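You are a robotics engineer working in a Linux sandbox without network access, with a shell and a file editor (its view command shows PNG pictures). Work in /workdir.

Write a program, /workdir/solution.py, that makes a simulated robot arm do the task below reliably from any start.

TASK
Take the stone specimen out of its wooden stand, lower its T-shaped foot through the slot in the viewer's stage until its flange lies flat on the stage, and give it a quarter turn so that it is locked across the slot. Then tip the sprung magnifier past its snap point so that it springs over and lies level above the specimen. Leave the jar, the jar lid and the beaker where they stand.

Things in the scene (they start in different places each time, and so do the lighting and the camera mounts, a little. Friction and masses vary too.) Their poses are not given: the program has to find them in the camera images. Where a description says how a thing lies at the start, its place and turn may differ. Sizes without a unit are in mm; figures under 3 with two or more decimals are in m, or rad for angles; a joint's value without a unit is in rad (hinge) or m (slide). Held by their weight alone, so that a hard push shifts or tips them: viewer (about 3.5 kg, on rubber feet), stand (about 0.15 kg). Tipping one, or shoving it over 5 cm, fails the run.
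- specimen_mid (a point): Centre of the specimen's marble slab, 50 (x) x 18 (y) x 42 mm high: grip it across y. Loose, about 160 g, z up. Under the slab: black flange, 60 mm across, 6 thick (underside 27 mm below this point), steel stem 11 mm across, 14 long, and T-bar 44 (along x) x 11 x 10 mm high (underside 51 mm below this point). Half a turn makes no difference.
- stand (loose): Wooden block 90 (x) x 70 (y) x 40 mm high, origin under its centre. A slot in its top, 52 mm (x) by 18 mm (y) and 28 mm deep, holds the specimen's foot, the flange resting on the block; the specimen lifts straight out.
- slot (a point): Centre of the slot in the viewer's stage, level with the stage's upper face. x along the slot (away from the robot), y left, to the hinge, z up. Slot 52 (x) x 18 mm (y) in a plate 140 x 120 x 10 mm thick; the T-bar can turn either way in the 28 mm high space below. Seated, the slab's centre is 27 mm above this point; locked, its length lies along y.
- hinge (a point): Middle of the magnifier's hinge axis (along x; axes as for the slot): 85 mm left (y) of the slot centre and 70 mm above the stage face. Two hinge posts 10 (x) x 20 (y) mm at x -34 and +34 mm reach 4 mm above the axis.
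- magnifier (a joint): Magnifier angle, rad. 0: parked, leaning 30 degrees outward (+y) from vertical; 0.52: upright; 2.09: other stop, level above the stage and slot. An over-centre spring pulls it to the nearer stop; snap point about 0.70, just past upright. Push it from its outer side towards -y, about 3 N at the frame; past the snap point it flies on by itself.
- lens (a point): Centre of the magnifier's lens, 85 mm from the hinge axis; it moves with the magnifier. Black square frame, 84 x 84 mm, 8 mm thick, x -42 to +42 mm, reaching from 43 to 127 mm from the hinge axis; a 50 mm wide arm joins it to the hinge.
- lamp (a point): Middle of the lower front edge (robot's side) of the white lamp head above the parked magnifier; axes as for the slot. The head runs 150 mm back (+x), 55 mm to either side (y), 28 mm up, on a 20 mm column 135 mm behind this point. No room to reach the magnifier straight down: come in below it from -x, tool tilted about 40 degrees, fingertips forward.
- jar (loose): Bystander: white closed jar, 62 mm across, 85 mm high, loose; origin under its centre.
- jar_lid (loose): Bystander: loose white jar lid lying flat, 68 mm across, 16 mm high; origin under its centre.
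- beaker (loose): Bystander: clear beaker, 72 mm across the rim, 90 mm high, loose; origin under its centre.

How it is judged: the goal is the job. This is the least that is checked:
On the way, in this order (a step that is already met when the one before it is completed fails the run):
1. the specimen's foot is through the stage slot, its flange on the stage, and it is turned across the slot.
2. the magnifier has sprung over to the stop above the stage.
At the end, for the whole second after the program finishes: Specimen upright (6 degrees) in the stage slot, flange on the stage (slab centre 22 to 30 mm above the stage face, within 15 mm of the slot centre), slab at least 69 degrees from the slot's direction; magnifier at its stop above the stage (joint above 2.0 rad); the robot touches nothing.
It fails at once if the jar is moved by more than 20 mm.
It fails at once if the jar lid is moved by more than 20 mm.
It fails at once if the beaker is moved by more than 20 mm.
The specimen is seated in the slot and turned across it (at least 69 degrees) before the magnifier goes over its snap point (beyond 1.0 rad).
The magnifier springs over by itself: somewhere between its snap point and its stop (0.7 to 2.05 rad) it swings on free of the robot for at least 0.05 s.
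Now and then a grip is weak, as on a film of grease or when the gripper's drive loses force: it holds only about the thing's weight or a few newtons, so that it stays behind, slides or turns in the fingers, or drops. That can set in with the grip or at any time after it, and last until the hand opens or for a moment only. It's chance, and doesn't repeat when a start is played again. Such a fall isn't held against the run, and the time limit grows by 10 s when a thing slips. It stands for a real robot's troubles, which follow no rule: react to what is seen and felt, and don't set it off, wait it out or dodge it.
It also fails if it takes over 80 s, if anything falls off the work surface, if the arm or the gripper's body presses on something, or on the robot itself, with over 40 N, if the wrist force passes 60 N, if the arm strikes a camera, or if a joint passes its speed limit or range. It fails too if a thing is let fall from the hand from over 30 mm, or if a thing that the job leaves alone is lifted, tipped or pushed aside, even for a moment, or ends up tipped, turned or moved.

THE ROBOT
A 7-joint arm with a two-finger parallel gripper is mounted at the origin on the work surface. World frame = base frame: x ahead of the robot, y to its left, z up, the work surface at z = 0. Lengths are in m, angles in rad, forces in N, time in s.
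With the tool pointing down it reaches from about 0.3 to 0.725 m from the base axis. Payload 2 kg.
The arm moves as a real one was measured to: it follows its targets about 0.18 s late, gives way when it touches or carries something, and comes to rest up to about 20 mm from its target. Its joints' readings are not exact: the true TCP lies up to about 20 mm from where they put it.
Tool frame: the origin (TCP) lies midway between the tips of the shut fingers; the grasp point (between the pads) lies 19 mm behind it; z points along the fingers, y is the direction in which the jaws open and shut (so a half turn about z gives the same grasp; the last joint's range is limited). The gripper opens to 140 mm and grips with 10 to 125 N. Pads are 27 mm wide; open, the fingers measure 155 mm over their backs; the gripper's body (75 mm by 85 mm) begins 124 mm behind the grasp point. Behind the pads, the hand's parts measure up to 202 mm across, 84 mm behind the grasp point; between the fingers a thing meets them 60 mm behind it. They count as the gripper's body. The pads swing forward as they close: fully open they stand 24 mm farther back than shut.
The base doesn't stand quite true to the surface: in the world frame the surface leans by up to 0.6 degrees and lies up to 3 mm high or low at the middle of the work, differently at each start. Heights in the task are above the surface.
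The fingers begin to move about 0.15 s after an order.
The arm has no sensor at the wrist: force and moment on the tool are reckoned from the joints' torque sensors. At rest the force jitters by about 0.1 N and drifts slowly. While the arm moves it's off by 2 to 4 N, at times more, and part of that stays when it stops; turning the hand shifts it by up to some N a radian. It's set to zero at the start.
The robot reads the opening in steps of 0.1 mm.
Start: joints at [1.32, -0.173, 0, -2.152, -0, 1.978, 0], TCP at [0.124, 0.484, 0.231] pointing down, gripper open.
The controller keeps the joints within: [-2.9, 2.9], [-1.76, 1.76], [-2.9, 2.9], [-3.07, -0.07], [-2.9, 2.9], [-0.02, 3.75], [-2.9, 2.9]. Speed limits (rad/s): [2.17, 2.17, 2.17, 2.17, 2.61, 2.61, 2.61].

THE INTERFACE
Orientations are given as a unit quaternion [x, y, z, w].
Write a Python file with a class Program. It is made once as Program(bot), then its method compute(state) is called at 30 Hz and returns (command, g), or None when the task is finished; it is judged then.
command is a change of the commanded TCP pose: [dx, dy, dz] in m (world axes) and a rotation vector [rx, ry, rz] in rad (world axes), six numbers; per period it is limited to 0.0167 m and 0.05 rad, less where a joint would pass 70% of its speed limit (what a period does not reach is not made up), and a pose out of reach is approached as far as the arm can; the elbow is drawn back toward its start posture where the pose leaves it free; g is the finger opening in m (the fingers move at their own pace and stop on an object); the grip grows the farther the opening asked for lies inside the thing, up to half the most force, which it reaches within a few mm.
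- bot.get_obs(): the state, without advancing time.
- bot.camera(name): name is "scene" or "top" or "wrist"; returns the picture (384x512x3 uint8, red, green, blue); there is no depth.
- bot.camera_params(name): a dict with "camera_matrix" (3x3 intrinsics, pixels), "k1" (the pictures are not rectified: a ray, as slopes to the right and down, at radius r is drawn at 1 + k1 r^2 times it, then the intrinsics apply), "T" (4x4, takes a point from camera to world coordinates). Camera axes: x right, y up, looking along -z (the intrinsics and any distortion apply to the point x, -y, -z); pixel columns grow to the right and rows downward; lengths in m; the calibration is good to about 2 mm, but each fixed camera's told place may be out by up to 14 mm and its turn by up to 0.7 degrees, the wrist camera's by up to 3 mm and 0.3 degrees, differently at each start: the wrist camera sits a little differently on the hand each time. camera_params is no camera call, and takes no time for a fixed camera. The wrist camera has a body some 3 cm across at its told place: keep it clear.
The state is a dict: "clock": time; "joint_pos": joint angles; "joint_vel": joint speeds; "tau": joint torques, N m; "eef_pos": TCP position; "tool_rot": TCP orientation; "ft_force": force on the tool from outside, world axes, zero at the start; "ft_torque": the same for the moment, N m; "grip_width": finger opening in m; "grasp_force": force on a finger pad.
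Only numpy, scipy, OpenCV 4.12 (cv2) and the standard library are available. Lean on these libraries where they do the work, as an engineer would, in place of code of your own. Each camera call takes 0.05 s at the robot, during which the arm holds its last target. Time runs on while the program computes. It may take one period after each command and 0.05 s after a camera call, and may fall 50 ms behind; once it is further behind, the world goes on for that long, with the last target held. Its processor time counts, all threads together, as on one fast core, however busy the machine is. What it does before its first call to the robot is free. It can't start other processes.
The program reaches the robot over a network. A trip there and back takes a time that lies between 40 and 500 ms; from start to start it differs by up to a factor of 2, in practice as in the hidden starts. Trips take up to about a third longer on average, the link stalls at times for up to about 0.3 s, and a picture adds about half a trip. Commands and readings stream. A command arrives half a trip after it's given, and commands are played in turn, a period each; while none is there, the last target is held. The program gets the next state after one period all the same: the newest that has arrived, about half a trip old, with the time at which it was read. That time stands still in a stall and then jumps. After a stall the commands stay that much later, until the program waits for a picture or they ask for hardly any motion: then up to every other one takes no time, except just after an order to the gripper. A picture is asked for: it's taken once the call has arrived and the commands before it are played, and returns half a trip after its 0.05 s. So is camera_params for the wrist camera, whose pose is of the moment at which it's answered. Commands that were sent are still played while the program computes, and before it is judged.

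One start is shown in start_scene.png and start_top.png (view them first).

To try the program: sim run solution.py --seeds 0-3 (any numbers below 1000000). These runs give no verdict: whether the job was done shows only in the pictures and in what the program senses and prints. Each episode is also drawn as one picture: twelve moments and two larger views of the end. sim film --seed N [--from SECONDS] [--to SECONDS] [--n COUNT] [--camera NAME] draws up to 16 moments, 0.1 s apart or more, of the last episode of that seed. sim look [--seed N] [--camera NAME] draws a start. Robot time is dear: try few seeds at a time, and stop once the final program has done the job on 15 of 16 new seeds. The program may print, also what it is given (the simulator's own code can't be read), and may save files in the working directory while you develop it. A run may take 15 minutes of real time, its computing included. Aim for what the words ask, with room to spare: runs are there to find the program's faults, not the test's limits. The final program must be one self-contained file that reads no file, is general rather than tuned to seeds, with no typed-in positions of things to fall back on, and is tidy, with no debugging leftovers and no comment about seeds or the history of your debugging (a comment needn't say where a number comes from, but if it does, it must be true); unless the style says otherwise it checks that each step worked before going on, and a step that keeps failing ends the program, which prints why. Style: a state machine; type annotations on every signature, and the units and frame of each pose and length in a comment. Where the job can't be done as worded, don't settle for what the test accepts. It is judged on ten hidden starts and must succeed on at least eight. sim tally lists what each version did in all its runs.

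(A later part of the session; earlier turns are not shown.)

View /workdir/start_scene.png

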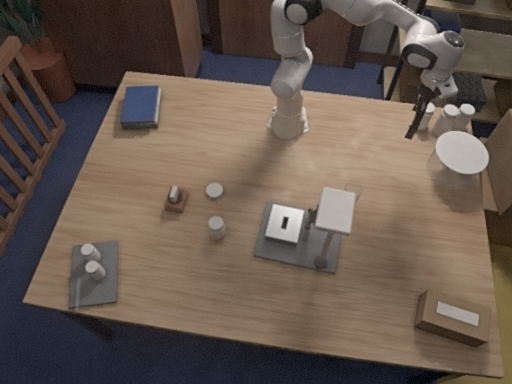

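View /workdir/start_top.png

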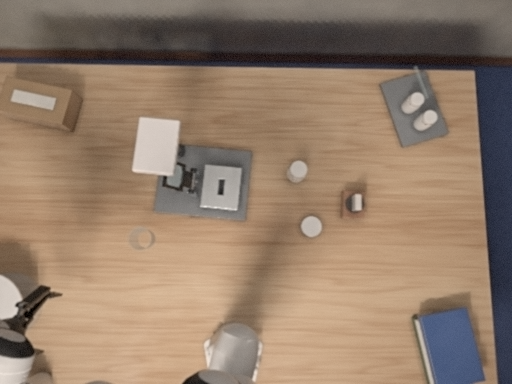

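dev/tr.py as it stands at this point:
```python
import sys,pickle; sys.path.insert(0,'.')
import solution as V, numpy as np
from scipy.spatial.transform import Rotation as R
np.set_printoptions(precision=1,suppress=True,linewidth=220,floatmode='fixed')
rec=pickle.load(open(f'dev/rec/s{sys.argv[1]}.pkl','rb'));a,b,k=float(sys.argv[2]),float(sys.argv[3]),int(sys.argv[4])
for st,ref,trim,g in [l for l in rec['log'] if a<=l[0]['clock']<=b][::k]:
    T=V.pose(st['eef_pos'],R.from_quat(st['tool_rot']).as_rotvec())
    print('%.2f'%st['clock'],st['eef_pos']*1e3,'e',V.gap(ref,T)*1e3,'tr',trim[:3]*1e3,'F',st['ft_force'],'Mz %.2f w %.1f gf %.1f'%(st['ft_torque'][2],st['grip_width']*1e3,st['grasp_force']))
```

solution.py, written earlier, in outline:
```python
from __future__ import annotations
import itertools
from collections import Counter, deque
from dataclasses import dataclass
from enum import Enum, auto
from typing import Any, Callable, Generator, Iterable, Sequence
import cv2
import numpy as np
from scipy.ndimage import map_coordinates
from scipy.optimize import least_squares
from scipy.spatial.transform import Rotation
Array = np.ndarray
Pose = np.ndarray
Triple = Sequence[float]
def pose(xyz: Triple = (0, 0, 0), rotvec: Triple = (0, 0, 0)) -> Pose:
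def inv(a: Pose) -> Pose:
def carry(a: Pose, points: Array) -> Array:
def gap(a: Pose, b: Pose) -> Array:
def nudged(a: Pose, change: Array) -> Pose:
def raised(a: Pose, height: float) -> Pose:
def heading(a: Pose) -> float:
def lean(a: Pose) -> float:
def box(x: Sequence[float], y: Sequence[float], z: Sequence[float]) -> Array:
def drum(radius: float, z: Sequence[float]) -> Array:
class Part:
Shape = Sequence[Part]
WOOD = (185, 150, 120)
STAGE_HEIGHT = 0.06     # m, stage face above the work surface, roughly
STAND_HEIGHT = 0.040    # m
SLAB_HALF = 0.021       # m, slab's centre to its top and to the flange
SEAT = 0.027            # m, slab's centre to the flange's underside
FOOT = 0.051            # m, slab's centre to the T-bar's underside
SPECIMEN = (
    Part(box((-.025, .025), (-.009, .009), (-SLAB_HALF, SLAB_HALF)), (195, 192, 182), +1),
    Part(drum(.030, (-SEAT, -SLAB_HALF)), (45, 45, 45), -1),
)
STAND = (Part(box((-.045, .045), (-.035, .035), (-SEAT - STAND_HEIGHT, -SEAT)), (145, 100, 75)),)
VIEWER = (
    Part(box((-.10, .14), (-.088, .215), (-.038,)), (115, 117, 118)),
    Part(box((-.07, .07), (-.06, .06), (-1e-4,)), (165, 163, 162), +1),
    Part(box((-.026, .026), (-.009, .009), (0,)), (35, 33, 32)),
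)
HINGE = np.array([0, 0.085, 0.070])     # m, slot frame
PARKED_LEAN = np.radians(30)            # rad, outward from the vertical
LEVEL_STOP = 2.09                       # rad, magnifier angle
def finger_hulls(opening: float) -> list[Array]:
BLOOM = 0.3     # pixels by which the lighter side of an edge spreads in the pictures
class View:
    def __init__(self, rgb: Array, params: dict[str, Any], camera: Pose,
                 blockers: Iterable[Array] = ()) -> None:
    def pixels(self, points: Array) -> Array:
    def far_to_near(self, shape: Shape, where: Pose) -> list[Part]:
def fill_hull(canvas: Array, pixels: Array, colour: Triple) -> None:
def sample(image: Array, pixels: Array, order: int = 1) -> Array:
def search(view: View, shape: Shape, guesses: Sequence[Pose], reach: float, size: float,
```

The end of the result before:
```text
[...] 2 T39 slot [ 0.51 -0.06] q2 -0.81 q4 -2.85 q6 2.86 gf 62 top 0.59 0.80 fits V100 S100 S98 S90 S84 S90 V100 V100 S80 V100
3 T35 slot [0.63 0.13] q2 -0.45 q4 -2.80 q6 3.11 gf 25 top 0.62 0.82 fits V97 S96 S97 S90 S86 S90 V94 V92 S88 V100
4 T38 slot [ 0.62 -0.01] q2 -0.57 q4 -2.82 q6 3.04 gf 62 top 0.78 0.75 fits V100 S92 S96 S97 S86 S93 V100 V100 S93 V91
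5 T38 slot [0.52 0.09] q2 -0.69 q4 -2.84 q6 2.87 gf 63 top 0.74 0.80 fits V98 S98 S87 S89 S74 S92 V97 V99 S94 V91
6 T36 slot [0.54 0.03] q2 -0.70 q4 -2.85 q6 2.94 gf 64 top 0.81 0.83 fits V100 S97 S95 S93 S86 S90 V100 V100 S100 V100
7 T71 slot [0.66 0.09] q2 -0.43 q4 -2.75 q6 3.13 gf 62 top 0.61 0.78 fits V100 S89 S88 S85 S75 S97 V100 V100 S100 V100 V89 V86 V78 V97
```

```bash
cd /workdir; cat > dev/a7.py <<'E'
import sys,pickle; sys.path.insert(0,'.'); sys.path.insert(0,'dev')
import solution as V, viz, cv2, numpy as np
ims=[]
for sd,n in [(s,-1) for s in range(2,7)]+[(7,8),(7,9),(7,11)]:
    rec=pickle.load(open(f'dev/rec/s{sd}.pkl','rb')); n%=len(rec['views'])
    v=V.View(*rec['views'][n][:4]); slot=[f[4] for f in rec['fits'] if f[1]=='V' and f[0]<=n][-1]
    fr=(V.Part(V.box((-.038,.038),(-.038,.038),(.07,)),(0,0,0),-1),)
    ims.append(viz.draw(V,v,[(V.VIEWER,slot),(fr,slot)],2,(130,70,380,300)))
cv2.imwrite('dev/m.png',viz.grid(ims,4))
E
python3 dev/a7.py; python3 dev/tr.py 3 9.5 26 8 | cut -c1-200 | awk '{print $1,$(NF-2),$NF}' | tr '\n' ';'
```

View /workdir/dev/m.png

```text
9.51 48.0 0.0;9.79 48.0 0.0;10.04 48.0 0.0;10.32 16.1 62.5;10.79 17.2 25.1;11.05 17.2 25.1;11.33 17.2 25.1;11.59 17.2 25.1;12.12 17.2 25.1;12.38 17.2 25.1;12.65 17.2 25.1;12.92 17.2 25.1;13.18 17.2 25.1;13.45 17.2 25.1;13.71 17.2 25.1;13.97 17.2 25.1;14.26 17.2 25.1;14.52 17.2 25.1;14.78 17.2 25.1;14.93 17.2 25.1;15.31 17.2 25.1;15.58 17.2 25.1;15.83 17.2 25.1;16.12 17.2 25.1;16.38 17.2 25.1;17.02 17.2 25.1;17.29 17.2 25.1;17.57 17.2 25.1;17.82 17.2 25.1;18.07 17.2 25.1;18.36 17.2 25.1;18.62 17.2 25.1;18.89 17.2 25.1;19.17 17.2 25.1;19.43 17.2 25.1;19.69 17.2 25.1;19.95 17.2 25.1;20.23 17.2 25.1;20.49 17.2 25.1;20.76 17.2 25.1;21.02 17.2 25.0;21.29 17.2 24.9;21.56 17.2 25.0;21.82 17.2 25.1;22.07 17.2 25.2;22.36 17.2 25.1;22.62 17.2 25.1;22.90 17.2 25.2;23.14 17.2 25.1;23.43 60.0 0.0;23.69 60.0 0.0;23.95 60.0 0.0;24.23 60.0 0.0;24.49 60.0 0.0;24.76 60.0 0.0;25.27 60.0 0.0;25.53 60.0 0.0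;25.80 60.0 0.0;
```

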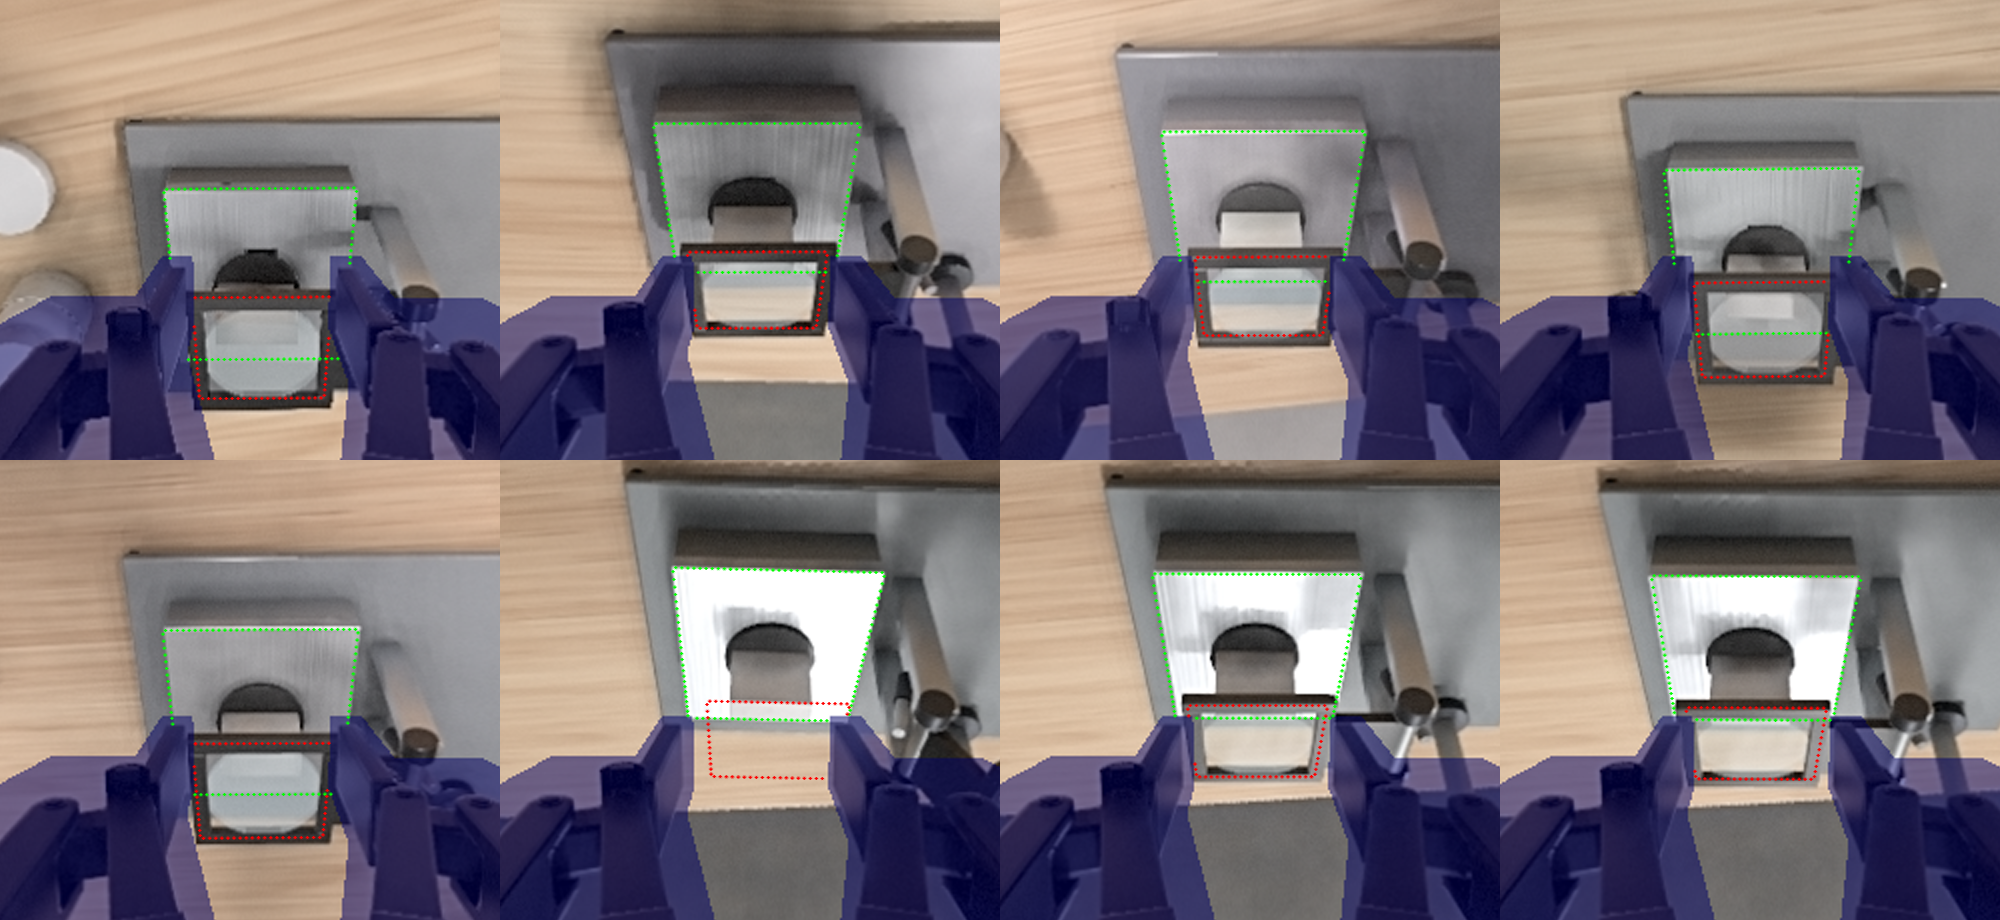

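```bash
cd /workdir; cat > dev/a8.py <<'E'
import sys,pickle; sys.path.insert(0,'.'); sys.path.insert(0,'dev')
import solution as V, viz, cv2, numpy as np
np.set_printoptions(precision=1,suppress=True,linewidth=200)
FR=(V.Part(V.box((-.042,.042),(-.042,.042),(-.004,.004)),(0,0,0),-1),)
for sd in range(2,8):
    rec=pickle.load(open(f'dev/rec/s{sd}.pkl','rb'))
    for n in range(8,len(rec['views'])):
        v=V.View(*rec['views'][n][:4]); slot=[f[4] for f in rec['fits'] if f[1]=='V' and f[0]<=n][-1]
        g=slot@V.pose((0,0,.07));s,P=V.fit(v,FR,g,(.004,.004,.004,.01,.01,.02));print(sd,n,'%.2f'%s,(V.inv(g)@P)[:3,3]*1e3)
    print('  held z',[round((V.inv(f[5])@f[4])[2,3]*1e3,1) for f in rec['fits'] if f[1]=='S'][2:5],'x',[round((V.inv(f[5])@f[4])[0,3]*1e3,1) for f in rec['fits'] if f[1]=='S'][2:5])
E
python3 dev/a8.py; python3 dev/tr.py 6 15 21.5 5
```

```text
2 8 0.47 [-7.7  0.  -7.6]
2 9 0.81 [1.2 0.2 1. ]
  held z [np.float64(-14.8), np.float64(-15.6), np.float64(-19.2)] x [np.float64(1.7), np.float64(1.7), np.float64(1.4)]
3 8 0.38 [-3.4 -2.3 -5.5]
3 9 1.00 [-1.   1.   1.1]
  held z [np.float64(-14.0), np.float64(-14.2), np.float64(-15.5)] x [np.float64(0.6), np.float64(0.7), np.float64(0.4)]
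4 8 0.10 [ 2.8 -0.3  3.5]
4 9 1.00 [-3.2  0.4  4. ]
  held z [np.float64(-14.8), np.float64(-14.8), np.float64(-14.7)] x [np.float64(0.9), np.float64(1.0), np.float64(1.1)]
5 8 0.07 [-4.2 -0.  -2.9]
5 9 0.97 [-0.   1.1 -0.3]
  held z [np.float64(-13.8), np.float64(-13.1), np.float64(-14.9)] x [np.float64(-0.3), np.float64(-0.1), np.float64(0.1)]
6 8 0.31 [-3.1  0.1 -3.3]
6 9 0.96 [ 1.3  0.9 -2.5]
  held z [np.float64(-12.0), np.float64(-11.7), np.float64(-11.8)] x [np.float64(-1.7), np.float64(-1.6), np.float64(-1.5)]
7 8 0.15 [ 1.3 -0.7  1.1]
7 9 0.98 [ 0.3  1.2 -1.9]
7 10 0.98 [ 1.7 -0.6 -1.4]
7 11 0.94 [ 2.4 -1.5 -1. ]
7 12 0.97 [ 2.9 -0.6 -2.3]
7 13 1.00 [ 3.3 -1.  -0.3]
7 14 0.95 [ 0.  -0.7  0.2]
7 15 0.98 [ 1.3 -1.9  1.6]
7 16 0.98 [ 2.1 -0.7 -1.6]
7 17 1.00 [ 2.3 -0.7  0.6]
  held z [np.float64(-16.1), np.float64(-15.5), np.float64(-14.5)] x [np.float64(0.2), np.float64(0.5), np.float64(0.9)]
15.03 [539.5  30.0 152.2] e [ 0.4  3.4 26.9 11.5  1.7 14.3] tr [1.2 1.8 3.9] F [ 0.6 -2.5  0.1] Mz 0.35 w 15.7 gf 64.3
15.20 [539.6  29.3 147.1] e [ 0.6  2.7 21.8  9.7  6.3 14.3] tr [1.1 1.7 3.7] F [ 0.7 -2.7  0.8] Mz 0.44 w 15.7 gf 64.3
15.37 [542.8  29.5 134.5] e [ 3.8  2.9  9.3  9.9  1.9 13.6] tr [0.6 1.1 2.7] F [ 2.1 -2.2  0.6] Mz 0.50 w 15.7 gf 64.3
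15.53 [540.4  28.7 121.4] e [ 1.4  2.1 -3.8  9.6  6.8 13.4] tr [0.1 0.6 2.6] F [ 0.2 -2.5 -1.3] Mz 0.34 w 15.7 gf 64.3
15.69 [539.7  28.6 118.9] e [ 0.6  2.0 -6.3  9.2  8.4 12.9] tr [-0.1  0.2  3.6] F [ 0.5 -2.0 -0.7] Mz 0.33 w 15.7 gf 64.3
15.86 [540.3  28.4 119.0] e [ 1.2  1.8 -6.2  7.5  6.6 11.0] tr [-0.3 -0.2  4.6] F [ 1.4 -1.4 -1.6] Mz 0.34 w 15.7 gf 64.3
16.03 [539.4  27.8 119.8] e [ 0.3  1.2 -5.5  4.6  5.4  8.7] tr [-0.4 -0.5  5.6] F [ 1.0 -2.1 -2.1] Mz 0.39 w 15.7 gf 64.3
16.18 [538.7  27.5 121.7] e [-0.3  0.9 -3.5  2.7  2.4  6.9] tr [-0.4 -0.7  6.5] F [ 0.5 -2.3 -1.3] Mz 0.35 w 15.7 gf 64.3
16.37 [538.3  27.2 123.6] e [-0.7  0.6 -1.6  0.9 -0.6  4.5] tr [-0.3 -0.8  6.9] F [ 0.0 -2.4 -1.2] Mz 0.30 w 15.7 gf 64.3
16.93 [538.7  26.4 125.3] e [-0.3 -0.2  1.7 -0.9 -5.2 -0.0] tr [-0.2 -0.8  6.9] F [ 0.9 -3.0 -2.1] Mz 0.49 w 15.7 gf 64.3
17.05 [538.7  26.4 125.3] e [ -0.0  -0.3   8.3  -3.1 -11.3   0.4] tr [-0.1 -0.8  6.9] F [ 1.0 -2.9 -2.0] Mz 0.49 w 15.7 gf 64.3
17.27 [538.3  26.2 124.2] e [ -0.2  -0.4  14.0  -5.4 -15.5   0.6] tr [-0.1 -0.7  6.7] F [ 0.5 -2.5 -2.0] Mz 0.37 w 15.7 gf 64.3
17.43 [537.2  25.9 121.3] e [ -1.2  -0.7  15.2  -6.6 -13.9   0.4] tr [-0.1 -0.7  6.7] F [ 0.9 -1.7 -1.3] Mz 0.33 w 15.7 gf 64.3
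17.60 [536.5  25.4 116.3] e [-1.9 -1.2 10.2 -6.2 -7.9 -0.8] tr [ 0.3 -0.5  5.7] F [-0.1 -1.8 -2.4] Mz 0.22 w 15.7 gf 64.3
17.77 [536.9  24.9 109.2] e [-1.4 -1.7  3.1 -5.5 -3.6 -2.1] tr [ 0.6 -0.2  4.8] F [-0.1 -1.7 -1.7] Mz 0.19 w 15.7 gf 64.3
17.93 [536.9  24.7 104.6] e [-1.4 -1.9 -1.5 -5.2  0.5 -2.7] tr [0.9 0.1 4.8] F [ 0.5 -2.1 -1.9] Mz 0.32 w 15.7 gf 64.3
18.09 [537.4  24.9 103.7] e [-1.0 -1.8 -2.4 -5.2  1.4 -2.5] tr [1.2 0.5 5.2] F [ 0.1 -2.2 -2.5] Mz 0.28 w 15.7 gf 64.3
18.27 [537.9  25.2 103.9] e [-0.4 -1.4 -2.2 -5.4  0.8 -1.9] tr [1.3 0.8 5.7] F [-0.2 -2.0 -1.8] Mz 0.23 w 15.7 gf 64.3
18.43 [538.2  25.6 104.1] e [-0.1 -1.1 -1.9 -5.1  0.2 -1.8] tr [1.3 1.1 6.1] F [-0.1 -2.1 -1.8] Mz 0.24 w 15.7 gf 64.3
18.60 [538.4  25.8 104.3] e [ 0.0 -0.8 -1.8 -4.6 -0.1 -2.3] tr [1.3 1.3 6.5] F [-0.2 -2.2 -1.7] Mz 0.25 w 15.7 gf 64.3
18.76 [538.4  26.0 104.3] e [ 0.0 -0.7 -1.8 -3.9 -0.0 -3.1] tr [1.3 1.4 6.8] F [-0.1 -2.4 -1.8] Mz 0.29 w 15.7 gf 64.3
18.93 [538.4  26.1 104.3] e [ 0.0 -0.6 -1.8 -3.3  0.0 -4.1] tr [1.3 1.5 7.2] F [-0.2 -2.5 -1.8] Mz 0.28 w 15.7 gf 64.3
19.09 [538.4  26.2 104.4] e [ 0.1 -0.5 -1.7 -2.8 -0.3 -4.8] tr [1.3 1.6 7.5] F [ 0.0 -2.2 -2.0] Mz 0.28 w 15.7 gf 64.3
19.27 [538.6  26.3 104.8] e [ 0.2 -0.4 -1.1 -2.4 -0.9 -5.3] tr [1.3 1.7 7.7] F [ 0.4 -2.1 -1.9] Mz 0.33 w 15.7 gf 64.3
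19.43 [538.7  26.3 105.1] e [ 0.3 -0.3  3.2 -2.4 -1.5 -5.4] tr [1.2 1.8 7.7] F [ 0.8 -2.2 -1.5] Mz 0.38 w 15.7 gf 64.3
19.58 [538.8  26.3 105.2] e [ 0.4 -0.3  8.3 -2.5 -1.8 -5.4] tr [1.1 1.8 7.7] F [ 0.7 -2.4 -1.6] Mz 0.38 w 15.7 gf 64.3
19.77 [538.7  26.4 105.2] e [ 0.4 -0.3 13.2 -2.5 -1.7 -5.5] tr [1.1 1.9 7.7] F [ 0.6 -2.4 -1.3] Mz 0.39 w 15.7 gf 64.3
19.93 [538.5  26.5 103.4] e [ 0.1 -0.2 16.3 -2.3 -0.0 -5.7] tr [1.0 1.9 7.7] F [ 1.0 -1.7 -0.6] Mz 0.34 w 15.7 gf 64.3
20.10 [538.8  26.5  97.4] e [ 0.4 -0.1 15.3 -2.0  0.1 -5.0] tr [1.0 2.0 7.7] F [ 0.6 -1.0 -1.2] Mz 0.20 w 15.7 gf 64.3
20.15 [538.8  26.5  95.4] e [ 0.3 -0.1 18.2 -1.9  0.5 -4.6] tr [0.9 2.0 7.7] F [ 0.9 -0.3 -0.6] Mz 0.16 w 15.7 gf 64.3
20.43 [538.7  26.4  86.0] e [ 0.3 -0.2 13.7 -1.6  1.6 -2.6] tr [0.8 2.0 7.7] F [-0.2 -2.0 -0.1] Mz 0.22 w 15.7 gf 64.3
20.60 [538.7  26.4  81.7] e [ 0.2 -0.3 14.0 -1.4  1.5 -1.6] tr [0.8 2.1 7.7] F [-0.6 -4.1  0.2] Mz 0.43 w 15.7 gf 64.3
20.76 [538.7  26.4  77.5] e [ 0.2 -0.3  5.7 -1.2  0.9 -1.0] tr [0.7 2.1 7.7] F [ 0.1 -3.1 -0.8] Mz 0.41 w 15.7 gf 64.3
20.93 [539.4  26.5  74.9] e [ 1.0 -0.1  3.1 -1.1 -1.7 -0.8] tr [0.7 2.1 7.7] F [-1.0 -2.9  2.4] Mz 0.32 w 15.7 gf 64.7
21.10 [540.3  26.6  74.8] e [ 1.8 -0.0  3.0 -1.1 -4.7 -0.6] tr [0.7 2.1 7.7] F [-1.2 -3.5  2.8] Mz 0.37 w 15.7 gf 64.7
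21.27 [540.4  26.6  74.8] e [  2.0  -0.0   3.0  -1.1  -5.2 -32.6] tr [0.7 2.1 7.7] F [-1.1 -3.4  2.6] Mz 0.38 w 15.7 gf 64.7
21.43 [540.4  26.6  74.8] e [   2.1   -0.1    3.0   -0.4   -5.3 -174.8] tr [0.7 2.1 7.7] F [-1.1 -3.4  2.7] Mz 0.38 w 15.7 gf 64.7
```

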